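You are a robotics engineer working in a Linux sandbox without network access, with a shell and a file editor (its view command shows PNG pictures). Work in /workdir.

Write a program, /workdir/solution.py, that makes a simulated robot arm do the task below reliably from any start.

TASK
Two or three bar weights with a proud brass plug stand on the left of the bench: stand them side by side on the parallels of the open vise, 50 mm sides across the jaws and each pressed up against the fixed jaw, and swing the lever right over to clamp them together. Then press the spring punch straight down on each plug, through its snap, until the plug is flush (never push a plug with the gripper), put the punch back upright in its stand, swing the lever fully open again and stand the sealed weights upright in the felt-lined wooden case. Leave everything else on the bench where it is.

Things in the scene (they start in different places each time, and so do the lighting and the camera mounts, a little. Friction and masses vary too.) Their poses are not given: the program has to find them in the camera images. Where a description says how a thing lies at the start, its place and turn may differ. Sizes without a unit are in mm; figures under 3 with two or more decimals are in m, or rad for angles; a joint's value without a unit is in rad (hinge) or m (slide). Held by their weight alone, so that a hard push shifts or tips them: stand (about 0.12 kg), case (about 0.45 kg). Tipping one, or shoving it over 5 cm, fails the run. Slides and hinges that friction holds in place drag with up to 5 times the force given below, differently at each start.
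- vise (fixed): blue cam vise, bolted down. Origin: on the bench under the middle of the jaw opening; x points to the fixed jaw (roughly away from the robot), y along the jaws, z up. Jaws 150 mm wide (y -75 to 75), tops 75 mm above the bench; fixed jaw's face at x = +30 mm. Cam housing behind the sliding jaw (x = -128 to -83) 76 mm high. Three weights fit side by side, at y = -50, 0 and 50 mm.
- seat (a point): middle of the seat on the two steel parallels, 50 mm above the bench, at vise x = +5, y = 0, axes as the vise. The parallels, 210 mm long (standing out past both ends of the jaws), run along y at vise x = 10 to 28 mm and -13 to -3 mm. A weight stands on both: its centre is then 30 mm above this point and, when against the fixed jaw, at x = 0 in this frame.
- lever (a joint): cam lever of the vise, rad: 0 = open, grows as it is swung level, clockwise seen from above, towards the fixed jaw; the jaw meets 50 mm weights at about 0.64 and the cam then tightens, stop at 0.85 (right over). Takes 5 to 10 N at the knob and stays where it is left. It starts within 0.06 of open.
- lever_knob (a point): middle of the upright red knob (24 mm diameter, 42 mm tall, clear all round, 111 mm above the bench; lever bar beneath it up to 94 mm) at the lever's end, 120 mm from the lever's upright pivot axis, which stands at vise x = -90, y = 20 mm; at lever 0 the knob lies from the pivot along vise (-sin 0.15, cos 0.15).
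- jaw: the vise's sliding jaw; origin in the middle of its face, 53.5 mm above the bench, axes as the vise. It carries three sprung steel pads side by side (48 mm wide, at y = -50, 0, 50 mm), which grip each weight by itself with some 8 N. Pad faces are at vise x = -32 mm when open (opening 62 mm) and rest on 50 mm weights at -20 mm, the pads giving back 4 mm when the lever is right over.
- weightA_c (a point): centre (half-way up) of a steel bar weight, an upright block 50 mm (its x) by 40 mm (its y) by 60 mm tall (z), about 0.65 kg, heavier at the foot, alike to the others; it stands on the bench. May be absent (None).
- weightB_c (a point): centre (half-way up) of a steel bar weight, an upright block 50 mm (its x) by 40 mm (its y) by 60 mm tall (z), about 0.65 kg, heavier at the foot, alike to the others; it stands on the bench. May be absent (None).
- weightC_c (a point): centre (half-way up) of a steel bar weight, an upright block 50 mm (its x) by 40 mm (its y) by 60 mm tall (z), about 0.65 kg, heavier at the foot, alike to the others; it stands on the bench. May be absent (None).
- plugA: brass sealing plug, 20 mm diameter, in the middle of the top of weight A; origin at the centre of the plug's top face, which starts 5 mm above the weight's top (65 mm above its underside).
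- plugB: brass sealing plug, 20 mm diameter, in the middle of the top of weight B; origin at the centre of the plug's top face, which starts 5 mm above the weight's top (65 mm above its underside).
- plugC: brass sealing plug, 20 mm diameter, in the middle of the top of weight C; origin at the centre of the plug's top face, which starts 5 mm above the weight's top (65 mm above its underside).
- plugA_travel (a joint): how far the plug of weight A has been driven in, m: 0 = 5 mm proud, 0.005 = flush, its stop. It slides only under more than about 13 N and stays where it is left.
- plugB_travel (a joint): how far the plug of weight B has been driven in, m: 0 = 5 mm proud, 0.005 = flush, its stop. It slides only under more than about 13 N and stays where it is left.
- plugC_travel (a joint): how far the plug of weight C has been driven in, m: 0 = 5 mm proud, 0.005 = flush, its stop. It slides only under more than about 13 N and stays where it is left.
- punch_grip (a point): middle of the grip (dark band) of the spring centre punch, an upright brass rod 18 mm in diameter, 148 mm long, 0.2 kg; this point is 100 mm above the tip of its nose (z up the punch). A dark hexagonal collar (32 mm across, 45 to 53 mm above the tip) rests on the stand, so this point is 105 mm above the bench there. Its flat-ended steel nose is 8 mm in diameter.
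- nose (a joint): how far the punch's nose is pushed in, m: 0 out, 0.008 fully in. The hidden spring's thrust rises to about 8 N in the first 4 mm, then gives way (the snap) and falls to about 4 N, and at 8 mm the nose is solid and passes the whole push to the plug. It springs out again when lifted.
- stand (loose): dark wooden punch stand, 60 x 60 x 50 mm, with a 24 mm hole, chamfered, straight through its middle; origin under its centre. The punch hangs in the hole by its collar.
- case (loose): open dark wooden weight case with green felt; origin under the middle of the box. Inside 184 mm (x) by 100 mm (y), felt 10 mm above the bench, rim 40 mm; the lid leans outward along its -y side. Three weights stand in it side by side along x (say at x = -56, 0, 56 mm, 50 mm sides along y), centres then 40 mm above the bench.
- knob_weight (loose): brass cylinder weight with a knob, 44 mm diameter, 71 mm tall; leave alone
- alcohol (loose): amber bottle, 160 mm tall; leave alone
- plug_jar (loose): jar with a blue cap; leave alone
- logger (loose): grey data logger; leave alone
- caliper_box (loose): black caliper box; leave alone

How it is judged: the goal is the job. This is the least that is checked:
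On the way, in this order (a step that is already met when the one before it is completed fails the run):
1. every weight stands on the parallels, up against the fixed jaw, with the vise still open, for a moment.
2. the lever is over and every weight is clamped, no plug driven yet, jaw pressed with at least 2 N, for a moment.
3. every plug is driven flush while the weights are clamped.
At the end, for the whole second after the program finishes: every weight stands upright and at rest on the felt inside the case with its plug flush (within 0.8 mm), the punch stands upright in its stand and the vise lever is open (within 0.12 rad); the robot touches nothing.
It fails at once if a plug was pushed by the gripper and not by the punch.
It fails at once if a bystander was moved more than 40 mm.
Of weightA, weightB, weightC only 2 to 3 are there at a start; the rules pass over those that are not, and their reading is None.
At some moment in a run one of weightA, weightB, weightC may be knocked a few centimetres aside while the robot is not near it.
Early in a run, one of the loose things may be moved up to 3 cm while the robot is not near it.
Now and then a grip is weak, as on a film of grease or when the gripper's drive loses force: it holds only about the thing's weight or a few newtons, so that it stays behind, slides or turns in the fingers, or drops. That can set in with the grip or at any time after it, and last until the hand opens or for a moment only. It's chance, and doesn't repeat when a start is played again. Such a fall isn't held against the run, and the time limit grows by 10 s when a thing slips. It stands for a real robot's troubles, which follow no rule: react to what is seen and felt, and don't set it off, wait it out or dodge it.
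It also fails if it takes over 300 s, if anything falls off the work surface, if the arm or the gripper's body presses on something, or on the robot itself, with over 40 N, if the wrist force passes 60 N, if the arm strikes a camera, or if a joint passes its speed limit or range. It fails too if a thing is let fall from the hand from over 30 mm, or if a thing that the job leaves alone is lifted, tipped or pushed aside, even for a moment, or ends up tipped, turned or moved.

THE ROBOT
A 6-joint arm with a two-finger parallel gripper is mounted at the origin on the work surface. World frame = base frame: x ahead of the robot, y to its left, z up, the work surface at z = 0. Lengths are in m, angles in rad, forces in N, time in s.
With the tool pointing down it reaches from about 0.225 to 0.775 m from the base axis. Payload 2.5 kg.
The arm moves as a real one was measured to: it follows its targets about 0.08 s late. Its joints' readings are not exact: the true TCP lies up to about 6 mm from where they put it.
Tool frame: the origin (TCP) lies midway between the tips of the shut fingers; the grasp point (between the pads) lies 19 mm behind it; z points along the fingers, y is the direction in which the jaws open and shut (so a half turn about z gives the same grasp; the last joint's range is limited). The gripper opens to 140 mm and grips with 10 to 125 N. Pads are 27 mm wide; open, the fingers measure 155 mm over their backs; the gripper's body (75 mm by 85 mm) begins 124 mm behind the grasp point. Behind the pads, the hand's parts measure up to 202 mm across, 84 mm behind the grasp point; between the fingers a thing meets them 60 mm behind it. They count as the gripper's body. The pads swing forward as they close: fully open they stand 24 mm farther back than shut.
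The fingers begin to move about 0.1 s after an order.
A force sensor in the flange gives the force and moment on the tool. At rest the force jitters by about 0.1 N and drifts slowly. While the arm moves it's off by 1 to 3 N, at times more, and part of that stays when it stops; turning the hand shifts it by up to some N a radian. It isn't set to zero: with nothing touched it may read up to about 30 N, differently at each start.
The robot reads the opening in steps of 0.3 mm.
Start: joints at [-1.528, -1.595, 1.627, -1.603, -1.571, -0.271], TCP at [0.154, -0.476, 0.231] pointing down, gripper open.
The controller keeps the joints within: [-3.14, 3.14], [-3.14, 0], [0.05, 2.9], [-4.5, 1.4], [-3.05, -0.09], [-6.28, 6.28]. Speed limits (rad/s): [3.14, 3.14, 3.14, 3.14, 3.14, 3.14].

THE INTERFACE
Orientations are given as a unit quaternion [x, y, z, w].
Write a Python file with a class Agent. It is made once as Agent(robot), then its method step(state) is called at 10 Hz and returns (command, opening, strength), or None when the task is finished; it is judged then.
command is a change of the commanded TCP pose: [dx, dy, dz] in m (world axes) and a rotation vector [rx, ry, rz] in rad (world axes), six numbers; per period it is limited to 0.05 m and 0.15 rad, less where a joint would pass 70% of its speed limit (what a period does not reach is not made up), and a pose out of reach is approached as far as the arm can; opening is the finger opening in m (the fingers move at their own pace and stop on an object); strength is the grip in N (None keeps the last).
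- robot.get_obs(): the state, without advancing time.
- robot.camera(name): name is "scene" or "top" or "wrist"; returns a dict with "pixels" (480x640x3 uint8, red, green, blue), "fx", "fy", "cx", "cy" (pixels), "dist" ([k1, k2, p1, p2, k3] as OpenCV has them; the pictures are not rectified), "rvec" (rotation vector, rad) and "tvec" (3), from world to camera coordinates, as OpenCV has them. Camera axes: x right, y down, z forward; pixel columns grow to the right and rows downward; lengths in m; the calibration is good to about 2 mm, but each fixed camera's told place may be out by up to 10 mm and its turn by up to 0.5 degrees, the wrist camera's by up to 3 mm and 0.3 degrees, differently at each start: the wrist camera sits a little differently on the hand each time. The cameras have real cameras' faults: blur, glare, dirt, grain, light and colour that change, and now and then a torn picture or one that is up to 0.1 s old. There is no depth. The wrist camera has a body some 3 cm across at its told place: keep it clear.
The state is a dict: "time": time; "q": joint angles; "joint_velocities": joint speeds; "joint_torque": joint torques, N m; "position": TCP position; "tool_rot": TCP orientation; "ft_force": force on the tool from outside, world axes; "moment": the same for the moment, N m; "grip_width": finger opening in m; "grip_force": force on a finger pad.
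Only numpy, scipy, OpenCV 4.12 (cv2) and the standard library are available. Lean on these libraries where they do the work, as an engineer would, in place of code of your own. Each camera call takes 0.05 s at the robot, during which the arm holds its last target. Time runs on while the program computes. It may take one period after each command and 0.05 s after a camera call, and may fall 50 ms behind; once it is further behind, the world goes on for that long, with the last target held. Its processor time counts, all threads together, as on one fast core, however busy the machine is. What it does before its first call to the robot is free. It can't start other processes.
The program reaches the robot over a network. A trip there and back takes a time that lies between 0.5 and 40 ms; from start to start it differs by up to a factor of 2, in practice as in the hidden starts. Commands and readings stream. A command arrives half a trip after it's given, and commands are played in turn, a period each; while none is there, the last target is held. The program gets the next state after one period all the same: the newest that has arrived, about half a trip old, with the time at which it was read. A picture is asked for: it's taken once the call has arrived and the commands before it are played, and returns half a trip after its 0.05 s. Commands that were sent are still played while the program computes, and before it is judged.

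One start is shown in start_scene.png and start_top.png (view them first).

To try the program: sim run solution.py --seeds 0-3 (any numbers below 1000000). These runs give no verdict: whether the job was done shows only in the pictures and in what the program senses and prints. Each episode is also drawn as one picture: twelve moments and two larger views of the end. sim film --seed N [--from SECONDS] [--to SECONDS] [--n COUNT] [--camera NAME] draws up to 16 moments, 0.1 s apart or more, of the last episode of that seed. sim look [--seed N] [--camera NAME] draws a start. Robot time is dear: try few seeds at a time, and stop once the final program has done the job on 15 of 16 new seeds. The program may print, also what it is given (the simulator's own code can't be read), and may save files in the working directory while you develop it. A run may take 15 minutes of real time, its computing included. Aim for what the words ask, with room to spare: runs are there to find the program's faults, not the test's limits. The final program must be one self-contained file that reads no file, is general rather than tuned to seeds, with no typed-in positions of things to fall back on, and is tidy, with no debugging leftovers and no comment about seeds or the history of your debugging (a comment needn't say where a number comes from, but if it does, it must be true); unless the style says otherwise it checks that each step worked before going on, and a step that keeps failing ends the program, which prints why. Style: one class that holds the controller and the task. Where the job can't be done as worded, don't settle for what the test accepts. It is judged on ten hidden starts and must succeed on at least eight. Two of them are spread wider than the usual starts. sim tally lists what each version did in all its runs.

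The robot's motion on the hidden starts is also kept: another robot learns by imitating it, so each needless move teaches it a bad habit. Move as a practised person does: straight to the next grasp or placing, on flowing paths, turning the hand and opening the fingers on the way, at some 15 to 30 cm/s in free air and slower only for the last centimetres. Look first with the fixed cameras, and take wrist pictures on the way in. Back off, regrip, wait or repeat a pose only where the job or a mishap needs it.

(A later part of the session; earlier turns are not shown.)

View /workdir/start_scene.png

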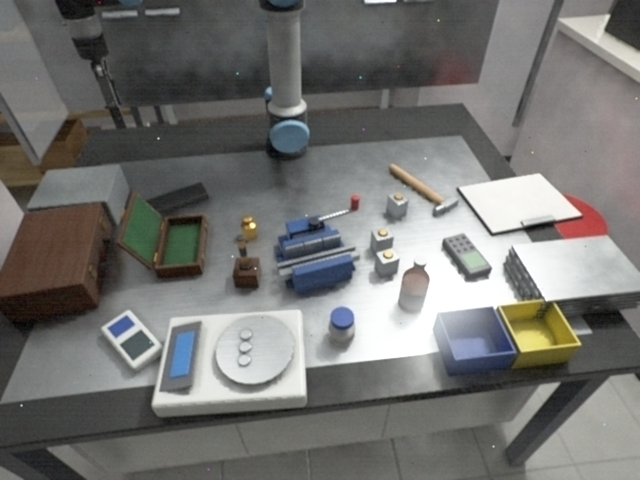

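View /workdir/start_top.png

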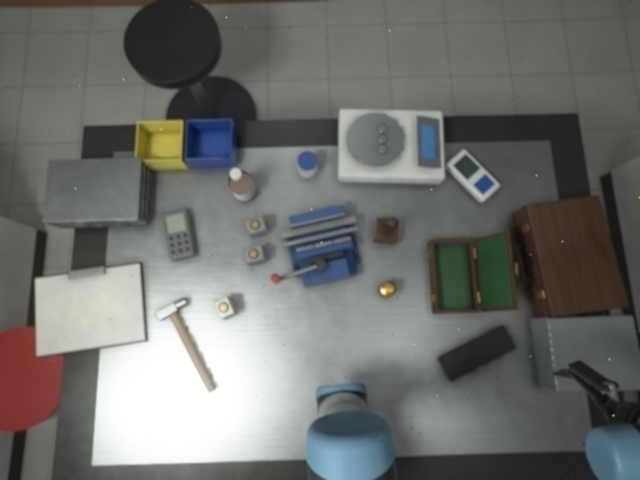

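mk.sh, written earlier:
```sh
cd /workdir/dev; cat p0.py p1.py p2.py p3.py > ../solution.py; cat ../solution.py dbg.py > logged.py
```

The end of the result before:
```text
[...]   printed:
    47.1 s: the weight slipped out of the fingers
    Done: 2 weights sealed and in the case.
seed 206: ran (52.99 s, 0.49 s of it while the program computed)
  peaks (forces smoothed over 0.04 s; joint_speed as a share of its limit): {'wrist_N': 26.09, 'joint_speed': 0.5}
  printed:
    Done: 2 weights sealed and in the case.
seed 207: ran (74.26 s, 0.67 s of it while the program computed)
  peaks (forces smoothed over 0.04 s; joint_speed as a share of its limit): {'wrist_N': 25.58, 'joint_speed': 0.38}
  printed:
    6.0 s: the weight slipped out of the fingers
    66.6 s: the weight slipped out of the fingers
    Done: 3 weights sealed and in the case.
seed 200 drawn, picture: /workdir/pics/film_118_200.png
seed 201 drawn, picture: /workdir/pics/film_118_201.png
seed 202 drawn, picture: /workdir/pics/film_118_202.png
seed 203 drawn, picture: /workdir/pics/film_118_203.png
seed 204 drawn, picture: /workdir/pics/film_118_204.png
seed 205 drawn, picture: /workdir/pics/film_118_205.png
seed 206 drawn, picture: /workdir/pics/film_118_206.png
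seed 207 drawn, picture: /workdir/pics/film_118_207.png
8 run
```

```bash
cd /workdir && sim run solution.py --seeds 208-215 2>&1 | tail -80
```

```text
seed 208: ran (66.79 s, 0.58 s of it while the program computed)
  peaks (forces smoothed over 0.04 s; joint_speed as a share of its limit): {'wrist_N': 23.5, 'joint_speed': 0.39}
  printed:
    Done: 3 weights sealed and in the case.
seed 209: ran (71.34 s, 0.57 s of it while the program computed)
  peaks (forces smoothed over 0.04 s; joint_speed as a share of its limit): {'wrist_N': 24.38, 'joint_speed': 0.51}
  printed:
    Done: 3 weights sealed and in the case.
seed 210: ran (149.7 s, 22.62 s of it while the program computed)
  peaks (forces smoothed over 0.04 s; joint_speed as a share of its limit): {'wrist_N': 27.08, 'joint_speed': 0.5}
  printed:
    61.7 s: a weight is not where it was
    79.5 s: the fingers did not close on the weight
    96.3 s: the fingers did not close on the weight
    113.9 s: the fingers did not close on the weight
    131.3 s: the fingers did not close on the weight
    148.4 s: the fingers did not close on the weight
    Stopped: the fingers did not close on the weight, 5 times
seed 211: ran (74.23 s, 0.8 s of it while the program computed)
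  peaks (forces smoothed over 0.04 s; joint_speed as a share of its limit): {'wrist_N': 24.41, 'joint_speed': 0.37}
  printed:
    6.6 s: the weight slipped out of the fingers
    34.2 s: the punch slides in the fingers
    Done: 3 weights sealed and in the case.
seed 212: ran (55.03 s, 0.42 s of it while the program computed)
  peaks (forces smoothed over 0.04 s; joint_speed as a share of its limit): {'wrist_N': 24.23, 'joint_speed': 0.52}
  printed:
    Done: 2 weights sealed and in the case.
seed 213: ran (56.92 s, 0.45 s of it while the program computed)
  peaks (forces smoothed over 0.04 s; joint_speed as a share of its limit): {'wrist_N': 25.35, 'joint_speed': 0.5}
  printed:
    5.8 s: the weight slipped out of the fingers
    Done: 2 weights sealed and in the case.
seed 214: stopped at 30.93 s: the force at the wrist passed 60 N (30.93 s, 0.27 s of it while the program computed)
  peaks (forces smoothed over 0.04 s; joint_speed as a share of its limit): {'wrist_N': 62.94, 'joint_speed': 0.41}
seed 215: ran (57.32 s, 0.54 s of it while the program computed)
  peaks (forces smoothed over 0.04 s; joint_speed as a share of its limit): {'wrist_N': 23.61, 'joint_speed': 0.43}
  printed:
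    Done: 2 weights sealed and in the case.
seed 208 drawn, picture: /workdir/pics/film_126_208.png
seed 209 drawn, picture: /workdir/pics/film_126_209.png
seed 210 drawn, picture: /workdir/pics/film_126_210.png
seed 211 drawn, picture: /workdir/pics/film_126_211.png
seed 212 drawn, picture: /workdir/pics/film_126_212.png
seed 213 drawn, picture: /workdir/pics/film_126_213.png
seed 214 drawn, picture: /workdir/pics/film_126_214.png
seed 215 drawn, picture: /workdir/pics/film_126_215.png
8 run
```

View /workdir/pics/film_126_210.png

View /workdir/pics/film_126_214.png

```bash
cd /workdir && cat dev/p0.py dev/p2.py; cat dev/mk.sh dev/ed.py
```

```bash
cd /workdir && wc dev/p*.py; head -c 29000 dev/p3.py
```

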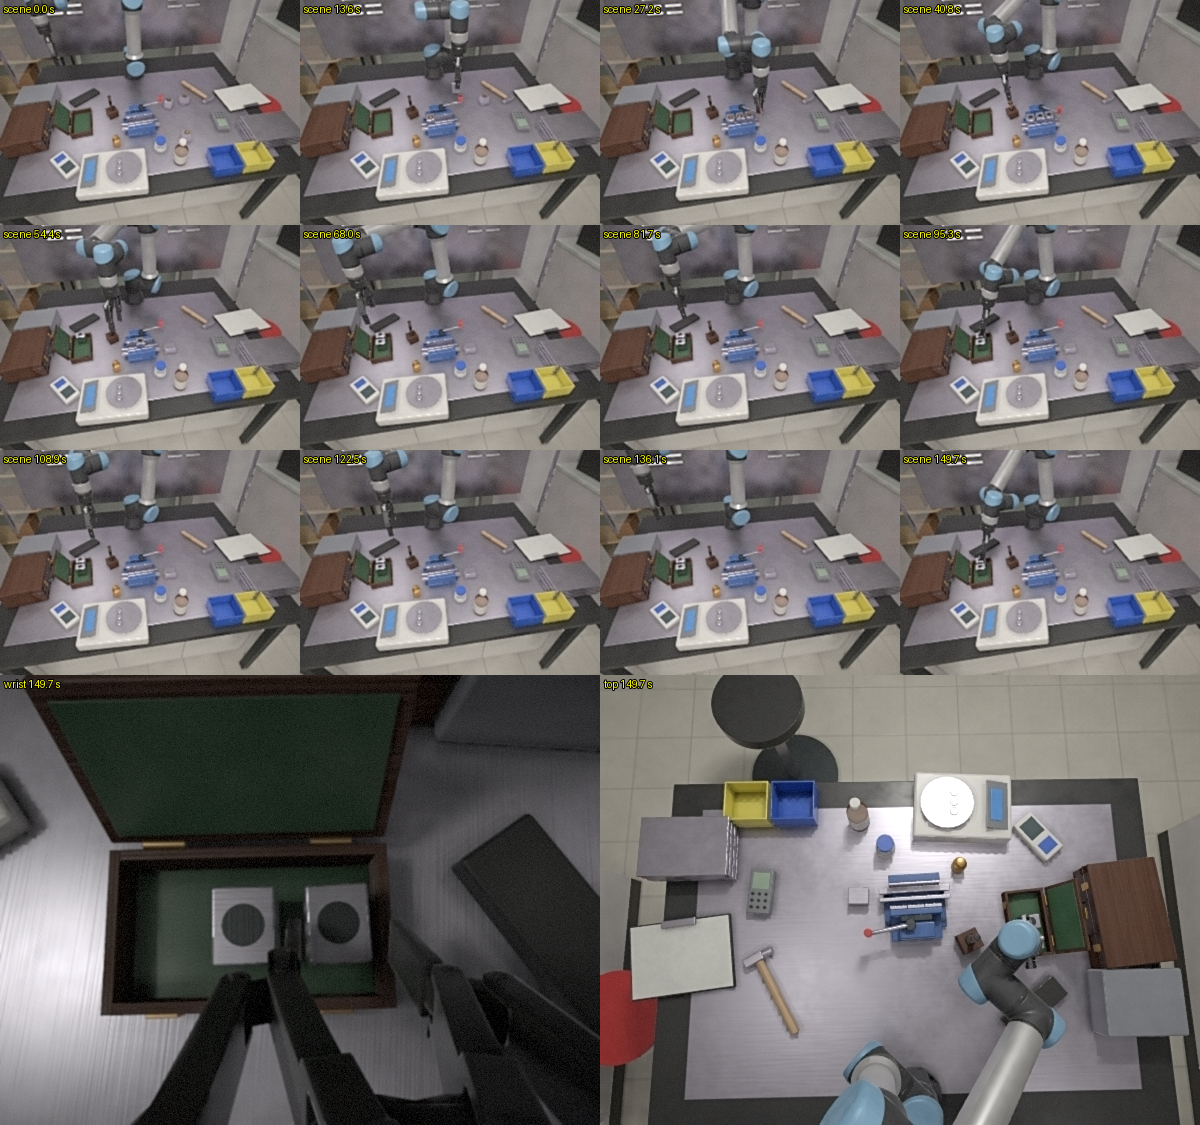

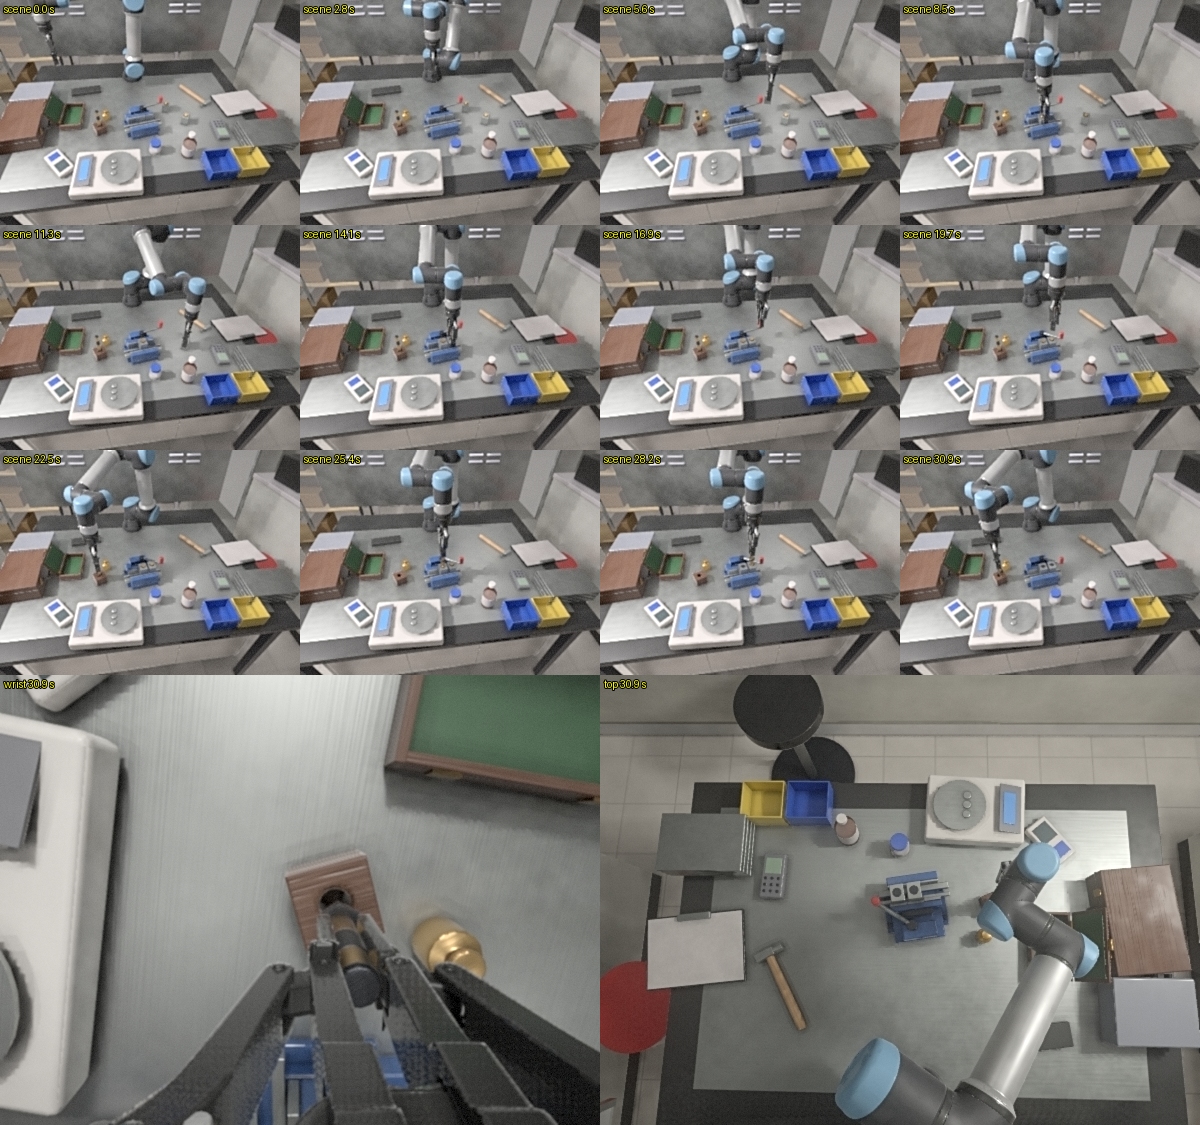

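```text
"""Seal bar weights: clamp them in the vise, punch their plugs flush and stand them in the case.

Things are found by colour in the fixed cameras and located by fitting models of their edges, first
in those cameras and then in wrist pictures taken on the way in. Every placing ends by feel.
A pose is (x, y, z, yaw) of the point under the middle of a thing. The task is a generator that
yields one command per control period.
"""
from types import SimpleNamespace

import cv2
import numpy as np
from scipy.optimize import minimize
from scipy.spatial.transform import Rotation

MM = 0.001
UP = np.array([0.0, 0.0, 1.0])
FIXED = ("top", "scene")
REACH = (0.225, 0.775)
MAP_STEP = 0.0025

PERIOD = 0.1
SPEED = 0.28
ACCELERATION = 0.7
CREEP = 0.015
GIVE = 3e-5                 # m/N by which the hand yields without the joints showing it
TURN_RADIUS = 0.22          # a radian of hand turn takes as long as this much travel
LEAN_RADIUS = 0.55          # and a radian of lean as this much
HAND_YAW = -np.pi / 2       # relative to a thing: jaws along its x, wrist camera on its -y side
CAMERA_MOUNT = np.array([0.073, -0.0247, -0.2242])      # the wrist camera as told, in the tool frame
CAMERA_AXES = np.array([[0, 1, 0], [-0.9759, 0, -0.2182], [-0.2182, 0, 0.9759]])

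WEIGHT_OUTLINE = np.mgrid[-0.025:0.025:4j, -0.02:0.02:3j, 0:0.06:3j].reshape(3, -1).T
SEAT_HEIGHT = 0.05
SEATED_X = 0.005            # vise x of a weight that stands against the fixed jaw
FELT_HEIGHT = 0.01
VISE_SLOTS = (-0.05, 0.0, 0.05)
CASE_SLOTS = (-0.056, 0.0, 0.056)
PIVOT = np.array([-0.09, 0.02, 0.0])
LEVER_STOP = 0.85
WEIGHT_GRIP = 0.031         # heights of the TCP above what the thing stands on
KNOB_GRIP = 0.104
PUNCH_GRIP = 0.086
PUNCH_TIP = 0.081           # from the TCP down to the nose of the held punch
LYING_PUNCH = 1.64          # its tilt from upright when it lies on collar and cap
TRIES = 5                   # the job is given up when the same thing has gone wrong this often

    def survey(self):
        views = self.first_views = [self.look(name, 3) for name in FIXED]
        self.find_vise(views)
        self.find_case(views)
        self.find_stand(views)
        self.find_bottle(views)
        for found in self.find_weights(views, self.free_bench() & (self.grid[..., 1] > self.vise[1] - 0.03)):
            if found.score > 0.34 or len(self.weights) < 2:
                self.add_weight(found.pose, found.score > 0.41)
            else:
                self.long_shots.append(found.pose)

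    def add_weight(self, pose, sure):
        if len(self.weights) < len(VISE_SLOTS) and not self.taken(pose, None, 0.035):
            self.weights.append(SimpleNamespace(pose=pose, start=pose.copy(), place="bench", origin=None,
                                                slot=None, sure=sure, sealed=False))

    def locate(self, view, model, guess, span, swing, least=0.3):
        """The pose of a thing in a wrist picture, or None if it is not clearly there."""
        found = self.fit([view], model, guess, span, swing)
        return found.pose if found.score > least else None

    def knob_at(self, angle):
        return self.to_world(self.vise, PIVOT + 0.12 * np.array([np.sin(angle - 0.15), np.cos(angle - 0.15), 0]))

    def read_lever(self, view, least):
        """Find the knob somewhere on its arc and update the lever's angle; return its pose, or None."""
        fits = []
        for angle in (self.lever, *np.linspace(0.03, 0.83, 7)):
            if all(f.score < 0.4 for f in fits):
                fits.append(self.fit([view], "knob", np.r_[self.knob_at(angle), 0], 0.01, 0))
        best = max(fits, key=lambda f: f.score)
        if best.score < least:
            return None
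        x, y, _ = self.to_local(self.vise, best.pose) - PIVOT
        self.lever = np.arctan2(x, y) + 0.15
        return best.pose

    def align(self, seen, true):
        """Shift the fixed cameras, and what only they have seen, to agree with the wrist camera."""
        shift = np.r_[true[:2] - seen[:2], 0, 0]
        for view in self.first_views:
            self.register(view, seen, true)
        for pose in [self.vise, self.case, self.stand, self.bottle] + [w.pose for w in self.weights]:
            if pose is not None:
                pose += shift

    def brassiness(self, view, points):
        red, green, blue = cv2.remap(view.colour, self.project(view, points)[None].astype(np.float32),
                                     None, cv2.INTER_LINEAR)[0].T
        return (red + green) / 2 - blue

    # ------------------------------------------------------------------ clearance

    @staticmethod
    def attitude(angles):
        """Tool rotation for (yaw, lean); a positive lean tips the hand away from its camera's side."""
        yaw, lean = np.moveaxis(np.asarray(angles), -1, 0)
        return Rotation.from_euler("ZXY", np.stack([yaw, np.full_like(yaw, np.pi), lean], -1))

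    @staticmethod
    def pad_setback(opening):
        return 0.024 * (opening / 0.14) ** 2.4

    def hand_points(self, opening):
        """Points on the outside of the hand, its camera and its load, in the tool frame."""
        half, tip = opening / 2, -self.pad_setback(opening)
        knuckle = 0.064 + 0.53 * half
        outline = [(0.014, half, tip), (0.014, half + 0.008, tip), (0.014, half + 0.013, tip - 0.058),
                   (0.018, half + 0.032, tip - 0.072), (0.018, knuckle, -0.135), (0.038, 0.045, -0.145),
                   (0.04, 0.04, -0.25)]
        side = np.vstack([np.linspace(a, b, n, endpoint=False)
                          for a, b, n in zip(outline, outline[1:], (1, 4, 2, 4, 2, 3))])
        points = [side * (x, y, 1) for x in (-1, 0, 1) for y in (-1, 1)]
        points.append(CAMERA_MOUNT + 0.02 * np.vstack([np.eye(3), -np.eye(3)]))
        if self.holding:
            points.append(self.holding.points)
        return np.vstack(points)

    def obstacles(self, without=None):
        """Upright boxes with rounded corners: x, y, yaw, half sizes, corner radius, bottom and top."""
        def box(pose, x0, x1, y0, y1, top, bottom=-50, radius=0):
            x, y, _ = self.to_world(pose, np.array([x0 + x1, y0 + y1, 0]) * MM / 2)
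            sizes = np.array([(x1 - x0) / 2, (y1 - y0) / 2, radius, bottom, top]) * MM
            return np.r_[x, y, pose[3], sizes[:3], sizes[3:] + pose[2]]

        lever = np.r_[self.knob_at(self.lever), self.vise[3] + 0.15 - self.lever]
        boxes = [box(self.vise, -60, 60, -76, 76, 76), box(self.vise, -128, -60, -50, 50, 76),
                 box(self.vise, -128, 60, -76, 76, 33), box(self.vise, -90, 42, -95, 95, 18),
                 box(self.vise, -13, 28, -105, 105, 50),
                 box(lever, 0, 0, 0, 0, 132, 88, 12), box(lever, 0, 0, -130, 0, 96, 82, 7),
                 box(self.case, -100, 100, -58, 58, 40), box(self.case, -100, 100, -100, -75, 100),
                 box(self.case, -100, 100, -122, -98, 150)]
        if without != "stand":
            boxes.append(box(self.stand, -30, 30, -30, 30, 55))
        if without not in ("stand", "punch"):
            boxes.append(box(self.stand, 0, 0, 0, 0, 153, radius=12))
        if self.bottle is not None:
            boxes += [box(self.bottle, 0, 0, 0, 0, 128, radius=37), box(self.bottle, 0, 0, 0, 0, 165, radius=21)]
        boxes += [box(w.pose, -25, 25, -20, 20, 65) for w in self.weights
                  if w is not without and w.place not in ("hand", "lost")]
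        return np.array(boxes, np.float32)

    def clearance(self, positions, angles, points, boxes):
        """Least distance between the hand and the obstacles, for each of several poses."""
        cloud = points @ self.attitude(angles).as_matrix().transpose(0, 2, 1) + positions[:, None]
        px, py, pz = np.moveaxis(cloud.astype(np.float32), -1, 0)
        x, y, yaw, half_x, half_y, radius, bottom, top = boxes.T[..., None, None]
        dx, dy, c, s = px - x, py - y, np.cos(yaw), np.sin(yaw)
        u, v = abs(c * dx + s * dy) - half_x, abs(c * dy - s * dx) - half_y

        def beyond(a, b):
            return np.sqrt(np.maximum(a, 0) ** 2 + np.maximum(b, 0) ** 2) + np.minimum(np.maximum(a, b), 0)

        return beyond(beyond(u, v) - radius, np.maximum(bottom - pz, pz - top)).min((0, 2))

    # ------------------------------------------------------------------ motion

    def command(self, position=None, angles=None):
        """Spend one period going to a pose (by default, staying), and notice if the load is gone."""
        position = self.position if position is None else np.array(position, float)
        angles = self.angles if angles is None else np.array(angles, float)
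        rotation = self.attitude(angles)
        change = np.r_[position - self.position, (rotation * self.rotation.inv()).as_rotvec()]
        self.position, self.angles, self.rotation = position, angles, rotation
        self.speed = np.linalg.norm(change[:3]) / PERIOD
        yield change, self.opening, self.strength
        if self.load_gone():
            raise RuntimeError(f"the {self.holding.name} slipped out of the fingers")

    def load_gone(self):
        return self.holding and self.state["grip_width"] < self.holding.width - 0.007

    def pause(self, periods):
        for _ in range(periods):
            yield from self.command()

    def take_bearings(self):
        """With the arm at rest, count further moves from where it really is."""
        self.position = np.array(self.state["position"], float)
        self.rotation = Rotation.from_quat(self.state["tool_rot"])

    def check_bearings(self):
        """Catch up with any move that the controller cut short."""
        twist = (Rotation.from_quat(self.state["tool_rot"]) * self.rotation.inv()).magnitude()
        if np.linalg.norm(self.state["position"] - self.position) > 0.003 or twist > 0.025:
            self.take_bearings()

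    def elbow_limit(self, path):
        """The speed at each pose that the elbow can keep up with: less, the straighter the arm."""
        wrist = path[:, :3] - 0.34 * self.attitude(path[:, 3:]).apply(UP)
        stretch = np.hypot(np.hypot(wrist[:, 0], wrist[:, 1]) - 0.11, wrist[:, 2] - 0.16) / 0.815
        return 0.65 * np.sqrt(np.maximum(1 - stretch ** 2, 0.015))

    def follow(self, path, speed=SPEED, end_speed=0.0, limit=20.0, passing=None):
        """Run smoothly along rows of (x, y, z, yaw, lean), giving up if the hand meets something.

        passing is (point, check): where the path comes nearest to the point, check gets a wrist picture.
        """
        scale = np.array([1, 1, 1, TURN_RADIUS, LEAN_RADIUS])
        path = path[np.r_[True, np.linalg.norm(np.diff(path, axis=0) * scale, axis=1) > 1e-7]]
        if len(path) < 3:
            return
        moves = np.diff(path, axis=0) * scale
        lengths = np.maximum(np.linalg.norm(moves[:, :3], axis=1), np.linalg.norm(moves[:, 3:], axis=1))
        bend = np.linalg.norm(np.diff(moves[:, :3] / lengths[:, None], axis=0), axis=1) / lengths[1:]
        speeds = np.r_[self.speed, np.sqrt(1.5 * ACCELERATION / (bend + 1e-6)).clip(0.06, speed), end_speed]
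        speeds[1:] = np.minimum(speeds, self.elbow_limit(path))[1:]
        for i, length in enumerate(lengths):
            speeds[i + 1] = min(speeds[i + 1], np.sqrt(speeds[i] ** 2 + 2 * ACCELERATION * length))
        for i, length in reversed(list(enumerate(lengths))):
            speeds[i] = min(speeds[i], np.sqrt(speeds[i + 1] ** 2 + 2 * ACCELERATION * length))
        times = np.r_[0, np.cumsum(2 * lengths / (speeds[:-1] + speeds[1:]))]
        ticks = np.linspace(0, times[-1], int(np.ceil(times[-1] / PERIOD)) + 1)[1:]
        poses = np.column_stack([np.interp(ticks, times, column) for column in path.T])
        nearest = passing and np.linalg.norm(poses[:, :3] - passing[0], axis=1).argmin()
        usual = np.array([self.state["ft_force"], self.free_force])
        for i, pose in enumerate(poses):
            yield from self.command(pose[:3], pose[3:])
            if np.linalg.norm(self.state["ft_force"] - usual, axis=1).min() > limit:
                back = poses[i - 3] if i >= 3 else path[0]
                yield from self.command(back[:3], back[3:])
                raise RuntimeError("the hand met something on its way")
            if i == nearest:
                passing[1](self.look("wrist"))

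    @staticmethod
    def line(points, angles):
        """A path through points with the hand's angles held and the corners rounded."""
        points = np.array(points)
        for _ in range(5):
            cuts = np.stack([0.75 * points[:-1] + 0.25 * points[1:], 0.25 * points[:-1] + 0.75 * points[1:]], 1)
            points = np.vstack([points[0], cuts.reshape(-1, 3), points[-1]])
        return np.c_[points, np.tile(angles, (len(points), 1))]

    def curve(self, controls, angles):
        """A cubic Bezier path along which the hand turns from its present angles to new ones."""
        t = np.linspace(0, 1, 61)[:, None]
        blend = np.hstack([(1 - t) ** 3, 3 * t * (1 - t) ** 2, 3 * t ** 2 * (1 - t), t ** 3])
        return np.c_[blend @ np.array(controls), blend @ np.array([self.angles] * 2 + [angles] * 2)]

    def move(self, goal, **options):
        yield from self.follow(self.line([self.position, goal], self.angles), **options)

    def travel(self, goal, angles, opening=None, axis=UP, without=None, end_speed=0.12, passing=None):
        """Leave by the way out, then take the lowest clear arc that comes down on the goal along axis."""
        way_out = self.line([self.position, *self.way_out], self.angles)
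        start = way_out[-1, :3]
        points = self.hand_points(max(opening or 0, self.state["grip_width"]))
        boxes = self.obstacles(without)
        least = min(0.055, np.linalg.norm(goal - start) / 4)
        rises = least + np.array([0, 0.03, 0.06, 0.1, 0.15, 0.22])
        arcs = [self.curve([start, start + a * UP, goal + b * axis, goal], angles) for a in rises for b in rises]
        arcs.sort(key=lambda arc: np.linalg.norm(np.diff(arc[:, :3], axis=0), axis=1).sum())
        shortfalls = []
        for arc in arcs:
            probe = arc[::4]
            room = self.clearance(probe[:, :3], probe[:, 3:], points, boxes)
            near_ends = [room[i] + 0.1 * np.linalg.norm(probe[:, :2] - probe[i, :2], axis=1) for i in (0, -1)]
            shortfalls.append((np.minimum(np.minimum(*near_ends), 0.025) - room).max())
            if shortfalls[-1] < 0.003:
                break
        path = np.vstack([way_out, arcs[np.argmin(shortfalls)]])
        for order in self.follow(path, end_speed=end_speed, passing=passing):
            yield order
            if self.state["position"][2] > start[2] - 0.008:
                self.way_out = []
            if not self.way_out and opening:
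                self.opening = opening
        self.free_force = self.state["ft_force"]

    def approach(self, goal, angles, straight, axis=UP, end_speed=0.0):
        """Come down on a freshly seen goal, in line with it for the last straight stretch."""
        gate = goal + straight * axis
        ease = max((self.position - gate) @ axis, 0) / 3 * axis
        bend = self.curve([self.position, self.position - ease, gate + ease, gate], angles)
        self.way_out = [gate]
        yield from self.follow(np.vstack([bend, self.line([gate, goal], angles)]),
                               0.13 if self.holding else 0.18, end_speed, limit=12)

    def touch(self, direction, distance, rest, force, gap, blind=0, speed=CREEP):
        """Creep until the force along direction is up on rest, then stand off by gap; say whether it was.

        The first blind readings are passed over, as they still show the move before.
        """
        for count in range(round(distance / (speed * PERIOD))):
            yield from self.command(self.position + direction * speed * PERIOD)
            push = (rest - self.state["ft_force"]) @ direction
            if count >= blind and push > force:
                excess = (self.position - self.state["position"]) @ direction + push * GIVE + gap
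                yield from self.command(self.position - excess * direction)
                return True
        return False

    def touch_down(self, distance, gap=0.0, speed=CREEP):
        rest = np.minimum(self.state["ft_force"], self.free_force + 2)
        return (yield from self.touch(-UP, distance, rest, 4.5, gap, speed=speed))

    def grip(self, name, width, strength, points=np.empty((0, 3)), makeshift=False):
        """Close on a thing of known width; points outline it in the world.

        A makeshift grip serves only to put a thing right, and is given up after any failure.
        """
        self.opening, self.strength = max(width - 0.018, 0.0), strength
        for count in range(20):
            before = self.state["grip_width"]
            yield from self.command()
            if count > 1 and abs(self.state["grip_width"] - before) < 0.0005:
                break
        if not -0.0025 < width - self.state["grip_width"] < (0.008 if makeshift else 0.0045):
            yield from self.release(0.02)
            raise RuntimeError(f"the fingers did not close on the {name}")
        self.check_bearings()
        self.holding = SimpleNamespace(name=name, width=self.state["grip_width"], makeshift=makeshift,
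                                       points=(points - self.position) @ self.attitude(self.angles).as_matrix())

    def release(self, room):
        width = self.state["grip_width"]
        self.holding, self.opening = None, width + room
        for _ in range(10):
            yield from self.command()
            if self.state["grip_width"] > width + 0.003:
                return
        raise RuntimeError("the fingers did not open")
cd /workdir/dev; cat p0.py p1.py p2.py p3.py > ../solution.py; cat ../solution.py dbg.py > logged.py
cat logged.py drop.py > dropping.py
class F:
    def __init__(s,n): s.n=n;s.s=open(n).read()
    def __enter__(s): return s
    def __exit__(s,*a):
        if a[0] is None: open(s.n,'w').write(s.s)
    def sub(s,a,b):
        assert a in s.s,a
        s.s=s.s.replace(a,b)
    def cut(s,a,b,new):
        i=s.s.index(a);j=s.s.index(b,i+1);s.s=s.s[:i]+new+s.s[j:]
```

```text
   45   334  1967 dev/p0.py
  347  2173 18006 dev/p1.py
  285  1806 15757 dev/p2.py
  818  5037 46102 dev/p3.py
 1495  9350 81832 total

    # ------------------------------------------------------------------ weights

    def plan_grasp(self, weight, crosswise=False):
        """The cheapest grasp across 50 mm (crosswise, 40 mm), leaning the hand where something is in its way."""
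        options = []
        for half_turn in (0, np.pi):
            yaw = HAND_YAW + self.wrap(weight.pose[3] + half_turn + crosswise * np.pi / 2, 2 * np.pi)
            for lean in (0.0, 0.25, 0.45, 0.62, 0.78):
                for aside in (0.0, 0.007):
                    for opening in (0.064, 0.054) if crosswise else (0.074, 0.064):
                        position = self.to_world(np.r_[weight.pose[:3], yaw],
                                                 (-aside, 0, WEIGHT_GRIP + 0.0135 * np.sin(lean)))
                        cost = (abs(yaw - self.angles[0]) + abs(yaw - HAND_YAW - self.vise[3]) + 2 * lean
                                + abs(lean - self.angles[1]) + 40 * aside - 30 * opening)
                        options.append(SimpleNamespace(position=position, angles=np.array([yaw, lean]),
                                                       opening=opening, crosswise=crosswise, cost=cost))
        return self.choose_grasp(options, self.obstacles(weight))

    def choose_grasp(self, options, boxes):
        """The best of several hand poses, once lack of room and of reach are added to their costs."""
        best = None
        for option in sorted(options, key=lambda o: o.cost):
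            if best and option.cost > best.cost:
                break
            option.axis = -self.attitude(option.angles).apply(UP)
            way_in = option.position + np.outer((0, 0.008, 0.03, 0.06, 0.1), option.axis)
            option.room = self.clearance(way_in, np.tile(option.angles, (5, 1)),
                                         self.hand_points(option.opening), boxes).min()
            wrist = np.linalg.norm((option.position + 0.4 * option.axis)[:2])
            option.cost += 6e4 * max(0.012 - option.room, 0) ** 2 + 1e3 * abs(wrist - np.clip(wrist, *REACH))
            if not best or option.cost < best.cost:
                best = option
        return best

    def plan_lift(self, weight):
        """The way out for a gripped weight: straight up, or first aside from under the lever."""
        if weight.pose[2] > 0:
            return [self.position + 0.04 * UP]
        boxes, points = self.obstacles(weight), self.hand_points(self.holding.width)
        shifts = [np.zeros(3)] + [size * self.turn(a)[:, 0] for size in (0.01, 0.022, 0.036)
                                  for a in np.arange(8) * np.pi / 4]
        costs = []
        for shift in shifts:
            way = self.position + np.vstack([shift / 2 + 0.01 * UP, shift + np.outer(np.arange(1, 7) * 0.02, UP)])
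            room = self.clearance(way, np.tile(self.angles, (len(way), 1)), points, boxes)
            costs.append(np.linalg.norm(shift) + 6 * max(0.01 - room.min(), 0))
            if costs[0] == 0:
                break
        shift = shifts[np.argmin(costs)]
        return [self.position + 0.008 * UP, self.position + shift + 0.014 * UP, self.position + shift + 0.036 * UP]

    def taken(self, pose, weight, within=0.02):
        return any(w is not weight and w.place != "lost" and np.linalg.norm(w.pose[:2] - pose[:2]) < within
                   for w in self.weights)

    def blanked(self, view, shapes):
        """A picture without the edges that lie within some convex shapes."""
        view = SimpleNamespace(**{**vars(view), "edges": view.edges.copy()})
        for points in shapes:
            cv2.fillConvexPoly(view.edges, cv2.convexHull(self.project(view, points).astype(np.int32)), (0, 0))
        return view

    def without_weights(self, view, but=None):
        """A picture with the plugs of the weights that are accounted for blanked."""
        return self.blanked(view, [self.to_world(w.pose, self.circle(22, 60)[:, :3]) for w in self.weights
                                   if w is not but and w.place != "lost"])

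    def seek_weight(self, view, weight, guess, span):
        """The best fit of an upright weight, other than the known ones, in a wide area."""
        rest = self.without_weights(view, weight)
        tiles = np.mgrid[-1:2, -1:2].reshape(2, -1).T * span * 2 / 3
        plug = max((self.fit([rest], "plug", guess + np.r_[tile, 0, 0], span / 3, 0, rounds=2) for tile in tiles),
                   key=lambda f: f.score)
        return self.fit([view], "weight", plug.pose, 0.003, np.pi / 2)

    def see_weight(self, view, weight):
        """Update a weight's pose from a wrist picture, allowing for a knock; say whether it was found."""
        found = self.fit([view], "weight", weight.pose, 0.008, 0.12)
        if found.score < 0.52:
            wide = self.seek_weight(view, weight, weight.pose, 0.09 if weight.place == "bench" else 0.045)
            found = max(found, wide, key=lambda f: f.score)
        if found.score < 0.27 or self.taken(found.pose, weight):
            return False
        weight.pose, weight.sure = found.pose, True
        return True

    def see_stand(self, views):
        """Follow a stand that a falling thing may have shifted."""
        found = self.fit(views, "empty stand", self.stand, 0.055, np.pi / 4)
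        if found.score > 0.38:
            self.stand = found.pose

    def see_surroundings(self, view, weight):
        self.read_lever(view, 0.4)
        if np.linalg.norm(self.stand[:2] - weight.pose[:2]) < 0.15 and weight.pose[2] == 0:
            self.see_stand([view])
        for other in self.weights:
            if other is not weight and other.place == "bench":
                found = self.fit([view], "weight", other.pose, 0.008, np.pi / 2)
                if found.score < 0.3 and np.linalg.norm(other.pose[:2] - weight.pose[:2]) < 0.14:
                    found = self.seek_weight(view, other, other.pose, 0.07)
                if found.score > 0.4 and not self.taken(found.pose, other):
                    other.pose, other.sure = found.pose, True
        for guess in self.long_shots[:2 * (len(VISE_SLOTS) - len(self.weights))]:
            pose = self.locate(view, "weight", guess, 0.008, np.pi / 2, 0.45)
            if pose is not None:
                self.add_weight(pose, False)
        if self.bottle is not None and np.linalg.norm(self.bottle[:2] - weight.pose[:2]) < 0.18:
            pose = self.locate(view, "bottle", self.bottle, 0.035, 0, 0.4)
            if pose is not None:
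                self.bottle = pose

    def feasible_grasp(self, weight):
        """The proper grasp or, for a weight that is hemmed in on the bench, a crosswise one."""
        grasp = self.plan_grasp(weight)
        if grasp.room < 0.003 and weight.pose[2] == 0:
            return max(grasp, self.plan_grasp(weight, crosswise=True), key=lambda g: g.room - 0.002 * g.crosswise)
        return grasp

    def reach_for(self, weight):
        """Head for a weight, look at it on the way down, and take hold of it; return the grasp."""
        grasp = self.feasible_grasp(weight)
        for height in (0.1 if weight.place == "bench" else 0.07, 0.08, 0.08):
            yield from self.travel(grasp.position + height * grasp.axis, grasp.angles, grasp.opening, grasp.axis)
            view = self.look("wrist")
            if self.in_jaws(weight):
                self.see_row(view)
            expected = weight.pose.copy()
            if not self.see_weight(view, weight):
                weight.place = "lost"
                raise RuntimeError("a weight is not where it was")
            seen = weight.pose.copy()
            if not self.aligned and np.linalg.norm(seen[:2] - expected[:2]) < 0.016:
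                self.align(expected, seen)
                weight.pose = seen
            self.see_surroundings(view, weight)
            planned, grasp = grasp, self.feasible_grasp(weight)
            if (np.abs(grasp.angles - planned.angles).max() < 0.3
                    and np.linalg.norm(grasp.position - planned.position) < max(0.02, grasp.room)):
                break
        self.require(grasp.room > -0.002, "there is no room to grip a weight")
        self.opening = grasp.opening
        if self.level_at(weight.pose) == weight.pose[2] == SEAT_HEIGHT:
            # The closing fingers draw the weight off the fixed jaw, so that it lifts out freely.
            grasp.position -= self.turn(self.vise[3])[:, 0] * (self.to_local(self.vise, weight.pose)[0] - 0.001)
        yield from self.approach(grasp.position, grasp.angles, 0.042, grasp.axis)
        outline = self.to_world(weight.pose, WEIGHT_OUTLINE)
        yield from self.grip("weight", 0.04 if grasp.crosswise else 0.05, 30, outline, makeshift=grasp.crosswise)
        return grasp

    def make_room(self, weight):
        """Draw the held weight just above the bench to where it can be gripped better, and let go."""
        self.holding.makeshift = True
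        pose, boxes, points = weight.pose, self.obstacles(weight), self.hand_points(self.holding.width + 0.012)
        shifts = [size * self.turn(a)[:, 0] for size in (0.02, 0.045) for a in np.arange(12) * np.pi / 6]
        costs = []
        for shift in shifts:
            way = self.position + np.outer(np.linspace(0, 1, 5), shift)
            room = self.clearance(way, np.tile(self.angles, (5, 1)), points, boxes)
            weight.pose = pose + np.r_[shift, 0]
            clear = room[1:].min() > min(room[0] - 0.0005, 0.004)
            grasp = clear and self.plan_grasp(weight)
            costs.append(grasp.cost + 6 * grasp.angles[1] + 40 * np.linalg.norm(shift) if clear else np.inf)
        weight.pose = pose
        self.require(np.isfinite(min(costs)), "a hemmed-in weight cannot be drawn clear")
        shift = shifts[np.argmin(costs)]
        lifted = self.position + 0.003 * UP
        yield from self.follow(self.line([self.position, lifted, lifted + shift], self.angles), 0.05, limit=12)
        yield from self.touch_down(0.008, speed=CREEP / 2)
        weight.pose = pose + np.r_[shift, 0]
        yield from self.let_go(0.08, 0.01)

    def fits_vise(self, weight, grasp):
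        """Whether the hand, if it leans, has room to do so over the weight's slot as well."""
        if grasp.angles[1] == 0:
            return True
        offset = self.to_local(np.r_[weight.pose[:3], grasp.angles[0] - HAND_YAW], grasp.position)
        position = self.to_world(self.vise, offset + (0, weight.slot, SEAT_HEIGHT))
        angles = np.array([[self.vise[3] + HAND_YAW, grasp.angles[1]]])
        points = self.hand_points(0.05)[:-len(WEIGHT_OUTLINE)]
        return self.clearance(position[None], angles, points, self.obstacles(weight))[0] > 0.002

    def pick_weight(self, weight):
        if weight.place == "lost":
            yield from self.recover_weight(weight)
        for _ in range(3):
            grasp = yield from self.reach_for(weight)
            if not grasp.crosswise and (weight.sealed or self.fits_vise(weight, grasp)):
                break
            yield from self.make_room(weight)
        else:
            raise RuntimeError("a weight stays hemmed in")
        self.holding.foot = self.attitude(self.angles).inv().apply(weight.pose[:3] - self.position) * (1, 0, 1)
        self.note_grip()
        self.way_out = self.plan_lift(weight)
        weight.origin, weight.place = weight.place, "hand"

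    def plug_in_hand(self, view, drops, span):
        """Where the held weight's plug ring shows in the tool frame, tried at several drops, or None."""
        foot = view.tcp + view.tool @ self.holding.foot
        best = max((self.fit([view], "plug", np.r_[foot - drop * UP, 0], span, 0) for drop in drops),
                   key=lambda f: f.score)
        return (best.pose[:3] + 0.06 * UP - view.tcp) @ view.tool if best.score > 0.45 else None

    def note_grip(self):
        """Note where the gripped weight shows. It lies midway between the fingers, which also
        gives the wrist camera's sideways error."""
        seen = self.plug_in_hand(self.look("wrist"), [0], 0.007)
        if seen is not None and not self.calibrated:
            self.mount_error["wrist"] -= CAMERA_AXES[:, 1] * seen[1]
            seen[1], self.calibrated = 0, True
        self.holding.seen = seen

    def doubt(self, view):
        """From how high to feel for the support, as the held weight may have slid since it was gripped."""
        seen = self.plug_in_hand(view, (0, 0.01, 0.02), 0.006)
        if seen is None or self.holding.seen is None:
            return 0.026
        before, now = self.holding.seen - CAMERA_MOUNT, seen - CAMERA_MOUNT
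        down = -UP @ view.tool
        across = np.cross((0, 1, 0), now) / np.linalg.norm(now)
        if abs(down @ across) < 0.2:        # seen from straight above, a slide shows only in the ring's size
            return 0.01 + max((now - before) @ down, 0)
        return 0.003 + min(1.2 * abs(before @ across / (down @ across)), 0.025)

    def hand_over(self, frame, spot, yaw):
        """TCP position and angles that put the held weight's foot on a spot of a frame."""
        angles = np.array([frame[3] + yaw, self.angles[1]])
        return self.to_world(frame, spot) - self.attitude(angles).apply(self.holding.foot), angles

    def let_go(self, rise, room=0.016):
        self.way_out = [self.position - rise * self.attitude(self.angles).apply(UP)]
        yield from self.release(room)

    def see_vise(self, view):
        """Update the vise, searching widely enough that one parallel cannot pass for the other."""
        found = self.fit([view], "vise", self.vise, 0.028, 0.04)
        found.pose[3] = self.vise[3]        # pictures taken on the move are sheared; the fixed cameras' yaw is truer
        if found.score > 0.22 and not self.aligned:
            self.align(self.vise.copy(), found.pose)
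            self.vise, self.aligned = found.pose, True
        elif found.score > (0.22 if np.linalg.norm(found.pose[:2] - self.vise[:2]) < 0.008 else 0.3):
            self.vise = found.pose
        self.see_row(view)

    def load_weight(self, weight):
        if not self.holding:
            yield from self.pick_weight(weight)
        spot = (0.0, weight.slot, SEAT_HEIGHT)
        goal, angles = self.hand_over(self.vise, spot, HAND_YAW)
        slant = self.turn(self.vise[3]) @ (0, 0.8, 0.6)
        if not self.aligned:
            # Coming in from the side, the more so the more it leans, keeps the hand from hiding the vise.
            side = self.turn(self.vise[3]) @ (0, 0.048 + 0.14 * angles[1], 0.085)
            yield from self.travel(goal + side + self.sidestep, angles, axis=slant)
        else:
            yield from self.travel(goal + 0.065 * UP, angles, end_speed=0.1,
                                   passing=(goal + 0.05 * UP + 0.07 * slant, self.see_row))
        view = self.look("wrist")
        self.see_vise(view)
        self.require_sight(self.aligned, "the vise is not in the wrist picture")
        doubt = self.doubt(view)
        goal, angles = self.hand_over(self.vise, spot, HAND_YAW)
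        forward, sideways, _ = self.turn(self.vise[3]).T
        # A neighbour that was knocked into this slot is eased back with the weight in hand.
        beside = [self.to_local(self.vise, w.pose)[1] - weight.slot for w in self.weights if self.in_jaws(w)]
        aside = max(sorted(np.arange(-60, 61) * MM, key=abs), key=lambda y: min([abs(y - b) for b in beside] + [0.046]))
        yield from self.approach(goal + doubt * UP + aside * sideways, angles, 0.028, end_speed=CREEP)
        rest = self.state["ft_force"]
        self.require((yield from self.touch_down(doubt + 0.012, 0.0007)), "the weight did not meet the parallels")
        yield from self.move(self.position - aside * sideways, speed=0.05, end_speed=CREEP)
        self.require((yield from self.touch(forward, 0.018, rest, 4.5, -0.0002, blind=2)),
                     "the weight did not meet the fixed jaw")
        foot = self.position + self.attitude(angles).apply(self.holding.foot)
        weight.pose, weight.place = np.r_[foot[:2], SEAT_HEIGHT, self.vise[3]], "vise"
        self.vise[:3] += (self.to_local(self.vise, foot)[0] - SEATED_X) * forward      # touch places the jaw best
        yield from self.let_go(0.04)

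    def in_jaws(self, weight):
        return weight.place in ("vise", "bench") and self.level_at(weight.pose) == weight.pose[2] == SEAT_HEIGHT

    def see_row(self, view):
        """Follow weights that were knocked along the jaws; they keep their order."""
        if self.holding and self.holding.name == "weight":
            view = self.blanked(view, [view.tcp + self.holding.points @ view.tool.T * 1.1])
        row = sorted(filter(self.in_jaws, self.weights), key=lambda w: self.to_local(self.vise, w.pose)[1])
        spots = np.mgrid[-4:10, -105:106].reshape(2, -1).T * MM
        seat = self.vise + (0, 0, SEAT_HEIGHT, 0)
        scores = sum(self.match(view, self.models[name], seat, spots @ self.turn(seat[3])[:2, :2].T)[0]
                     for name in ("weight", "plug")) / 2
        found = []
        while len(found) < len(row) and scores.max() > 0.33:
            found.append(spots[scores.argmax(), 1])
            scores[abs(spots[:, 1] - found[-1]) < 0.036] = 0
        for weight, y in zip(row, sorted(found)):
            shift = y - self.to_local(self.vise, weight.pose)[1]
            if abs(shift) > 0.005 and (len(found) == len(row) or abs(shift) < 0.038):
                weight.pose = weight.pose + np.r_[shift * self.turn(seat[3])[:, 1], 0]

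    def check_seating(self, view):
        if self.lever > 0.3:
            return
        self.see_row(view)
        vise = self.fit([view], "vise", self.vise, 0.006, 0.01).pose
        for weight in self.weights:
            pose = self.locate(view, "weight", weight.pose, 0.012, 0.3, 0.24)
            if pose is None:
                weight.place = "lost"
                continue
            x, y, _ = self.to_local(vise, pose)
            if x < 0.0015 or abs(y - weight.slot) > 0.013 or abs(self.wrap(pose[3] - vise[3])) > 0.15:
                weight.pose, weight.place = pose, "bench"
        self.require_sight(all(w.place == "vise" for w in self.weights), "a weight is not on its seat")

    def case_weight(self, weight):
        if not self.holding:
            yield from self.pick_weight(weight)
        goal, angles = self.hand_over(self.case, self.case_spot(), -np.pi)
        yield from self.travel(goal + 0.095 * UP + self.sidestep, angles)
        view = self.look("wrist")
        case = self.locate(view, "case", self.case, 0.04, 0.2, 0.22)
        self.require_sight(case is not None, "the case is not in the wrist picture")
        self.case = case
        for other in self.weights:
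            if other.place == "case":
                self.see_weight(view, other)
        doubt, spot = self.doubt(view), self.case_spot()
        goal, angles = self.hand_over(self.case, spot, -np.pi)
        yield from self.approach(goal + doubt * UP, angles, 0.055, end_speed=CREEP)
        self.require((yield from self.touch_down(doubt + 0.014)), "the weight did not meet the felt")
        weight.pose, weight.place = np.r_[self.to_world(self.case, spot), self.case[3] + np.pi / 2], "case"
        yield from self.let_go(0.045)

    def case_spot(self):
        """The first free place in the case or, if the weights there have shifted, the roomiest one."""
        taken = [self.to_local(self.case, w.pose)[0] for w in self.weights if w.place == "case"]
        places = np.r_[CASE_SLOTS, np.linspace(-0.066, 0.066, 45)]
        x = max(places, key=lambda x: min([abs(x - t) for t in taken] + [0.049]))
        # The hand has to fit between the lid and the punch.
        spots = [(x, y, FELT_HEIGHT) for y in (0.003, -0.004, -0.011)]
        positions, angles = zip(*(self.hand_over(self.case, spot, -np.pi) for spot in spots))
        points = self.hand_points(0.066)
        room = self.clearance(np.array(positions), np.array(angles), points[points[:, 2] < -0.07], self.obstacles())
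        return spots[np.minimum(room, 0.01).argmax()]

    # ------------------------------------------------------------------ lever

    def swing_lever(self, target, check, lookout):
        """Swing the lever to its stop at target, if a picture taken on the way, at vise y = lookout, passes a check."""
        def hand_angles():
            return np.array([self.vise[3] + HAND_YAW + 0.15 - self.lever, 0])

        viewpoint = self.to_world(self.vise, (0, lookout, 0.155)) + self.sidestep
        if self.to_local(self.vise, self.position)[1] > 0.09:      # only after a failed try
            yield from self.travel(viewpoint + 0.02 * UP, (self.vise[3] + HAND_YAW, 0), 0.066, end_speed=0)
        above = self.knob_at(self.lever) + (KNOB_GRIP + 0.07) * UP
        yield from self.travel(above + self.sidestep, hand_angles(), 0.066, passing=(viewpoint, check))
        knob = self.read_lever(self.look("wrist"), 0.24)
        self.require_sight(knob is not None, "the lever's knob is not in the wrist picture")
        self.opening = 0.046
        yield from self.approach(knob[:3] + KNOB_GRIP * UP, hand_angles(), 0.036)
        yield from self.grip("knob", 0.024, 40)
        offset = self.position - self.knob_at(self.lever)
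        sense = 1 if target > 0 else -1
        rest, pushes, stride, stopped = self.free_force, [], 0.0, False
        while not stopped and sense * (target - self.lever) > -0.07:
            to_go = sense * (target - self.lever)
            stride = np.clip(np.sqrt(0.04 * max(to_go - 0.035, 0)) - 0.01, 0.008, min(stride + 0.03, 0.11))
            self.lever += sense * stride
            outward, onward = self.turn(self.vise[3] + 0.15 - self.lever).T[[1, 0]]
            force = self.state["ft_force"] - rest
            offset += 2e-5 * (force @ outward * outward + force[2] * UP)
            yield from self.command(self.knob_at(self.lever) + offset, hand_angles())
            pushes.append(sense * (rest - self.state["ft_force"]) @ onward)
            stopped = to_go < 0.025 and pushes[-1] > min(pushes[-3:]) + 5
            if pushes[-1] > 45:
                break
        held = self.state["grip_width"] < 0.028
        self.lever = np.clip(self.lever, 0, LEVER_STOP)
        yield from self.let_go(0.038)
        self.require(stopped and held, "the lever did not reach its stop")

    # ------------------------------------------------------------------ punch

    def take_punch(self):
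        if self.lost_punch is not None:
            yield from self.recover_punch()
        angles = np.array([self.vise[3] + HAND_YAW, 0])
        yield from self.travel(self.stand[:3] + 0.195 * UP + self.sidestep, angles, 0.05)
        view = self.look("wrist")
        stand = self.locate(view, "stand", self.stand, 0.04, np.pi / 4, 0.2)
        self.require_sight(stand is not None, "the punch stand is not in the wrist picture")
        self.stand = stand
        yield from self.approach(self.stand[:3] + PUNCH_GRIP * UP, angles, 0.075)
        yield from self.grip_punch()

    def over_stand(self):
        return np.linalg.norm(self.position[:2] - self.stand[:2]) < 0.01

    def grip_punch(self):
        self.way_out = [self.position + 0.065 * UP]
        self.lost_punch = self.position     # unless the fingers find it
        yield from self.grip("punch", 0.018, 80, self.position - np.outer((0.03, 0.055, PUNCH_TIP), UP))
        self.lost_punch = None
        self.holding.bands, self.slide = self.punch_bands(self.look("wrist")), 0.0

    def check_punch_lift(self, view):
        self.require(self.punch_slide(view) < 0.006, "the punch slides in the fingers")

    def punch_bands(self, view):
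        """The brass and dark bands down the held punch, a sample to the millimetre."""
        line = np.linspace((0.008, -0.002, -0.07), (0.008, -0.002, 0.08), 151)
        return self.brassiness(view, view.tcp + line @ view.tool.T)

    def punch_slide(self, view):
        """How far the held punch has slid down since it was gripped."""
        fits = cv2.matchTemplate(self.punch_bands(view), self.holding.bands[15:90], cv2.TM_CCOEFF_NORMED).ravel()
        return (fits.argmax() - 15) * MM if fits.max() > max(fits[15] + 0.15, 0.6) else 0.0

    def press(self, contact):
        """Push the punch through its snap until the plug has slid and stops.

        contact is the TCP height at which the nose should meet the plug. Returns whether the plug
        stopped, and the greatest force felt.
        """
        rest, pushes, solid, depth = self.state["ft_force"][2], [0.0, 0.0], None, 0.0
        while depth < 0.021:
            stride = 0.003 if self.position[2] > contact - 0.0035 else 0.001 if pushes[-1] < 20 else 0.0004
            yield from self.command(self.position - stride * UP)
            pushes.append(self.state["ft_force"][2] - rest)
            depth = contact - self.state["position"][2]
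            if pushes[-1] < 9:
                solid = None
            elif pushes[-1] > 11.5 and solid is None:
                solid = depth
            far_enough = solid is not None and (depth - solid > 0.003 or depth > 0.0125)
            if pushes[-1] > 46 or (far_enough and pushes[-1] > max(pushes[-3] + 5, 22)):
                return True, max(pushes)
        return False, max(pushes)

    def seal_plug(self, weight):
        def contact():
            return weight.pose[:3] + (0.065 + PUNCH_TIP + self.slide) * UP

        if self.over_stand():
            yield from self.travel(contact() + 0.03 * UP, self.angles, without="punch", end_speed=0.08,
                                   passing=(self.position + 0.05 * UP, self.check_punch_lift))
        else:
            yield from self.travel(contact() + 0.012 * UP, self.angles, without="punch", end_speed=0.05)
        view = self.look("wrist")
        self.slide = self.punch_slide(view)
        self.see_row(view)
        yield from self.approach(contact() + 0.005 * UP, self.angles, 0.001, end_speed=0.03)
        self.way_out = []
        weight.sealed, force = yield from self.press(contact()[2])
        self.speed = 0.0
        if force < 4.5:
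            weight.place, self.way_out = "lost", [contact() + 0.012 * UP]
            raise RuntimeError("there is no weight under the punch")
        if not weight.sealed or self.state["grip_force"] < self.strength / 2:
            # Stand the punch on its flat nose, and open and shut the fingers before it can topple.
            yield from self.move(contact() - 0.001 * UP, speed=0.05, limit=70)
            self.slide = self.punch_slide(self.look("wrist"))
            yield from self.move(contact() - 0.001 * UP)
            yield from self.pause(1)
            shut, self.opening = self.opening, self.state["grip_width"] + 0.008
            yield from self.pause(1)
            self.opening = shut
            yield from self.pause(3)
        yield from self.move(contact() + 0.004 * UP, limit=70, end_speed=0.1)
        self.require(weight.sealed, "the punch slid in the fingers")

    def lower_punch(self):
        """Lower the punch, held above its stand, until its collar rests on it."""
        view = self.look("wrist")
        self.slide = self.punch_slide(view)
        stand = self.locate(view, "empty stand", self.stand, 0.025, 0.3, 0.33)
        if stand is not None and np.linalg.norm(stand[:2] - self.stand[:2]) > 0.005:
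            self.stand = stand
        home = self.stand[:3] + (PUNCH_GRIP + self.slide) * UP
        doubt = 0.003 + 0.15 * abs(self.slide)
        height = self.position[2] - home[2]
        if height > doubt:
            yield from self.approach(home + doubt * UP, self.angles, min(0.052, height - doubt), end_speed=CREEP)
            yield from self.touch_down(doubt + 0.012)

    def return_punch(self):
        yield from self.travel(self.stand[:3] + (PUNCH_GRIP + 0.075 + self.slide) * UP, self.angles, without="punch")
        yield from self.lower_punch()
        yield from self.let_go(0.165 - self.position[2])

    def regrip_punch(self):
        """Hang the punch back in its stand and take a new grip."""
        yield from self.lower_punch()
        yield from self.release(0.008)
        yield from self.move(self.stand[:3] + PUNCH_GRIP * UP)
        yield from self.grip_punch()

    # ------------------------------------------------------------------ mishaps

    def changed_places(self, name, near):
        """Where the fixed cameras show something that was not there at the start, likeliest first."""
        yield from self.travel(self.parking[:3], self.parking[3:], 0.1, end_speed=0)
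        level = ~self.outside(self.vise, -0.13, 0.06, -0.105, 0.105)
        news = np.exp(-np.linalg.norm(self.grid - near[:2], axis=-1) / 0.25)
        for first in self.first_views:
            view = self.look(first.name, 3)
            change = view.colour - first.colour
            edges = cv2.blur(np.linalg.norm(view.edges, axis=-1), (7, 7))
            change -= cv2.blur(change, (71, 71))
            if name == "punch":
```

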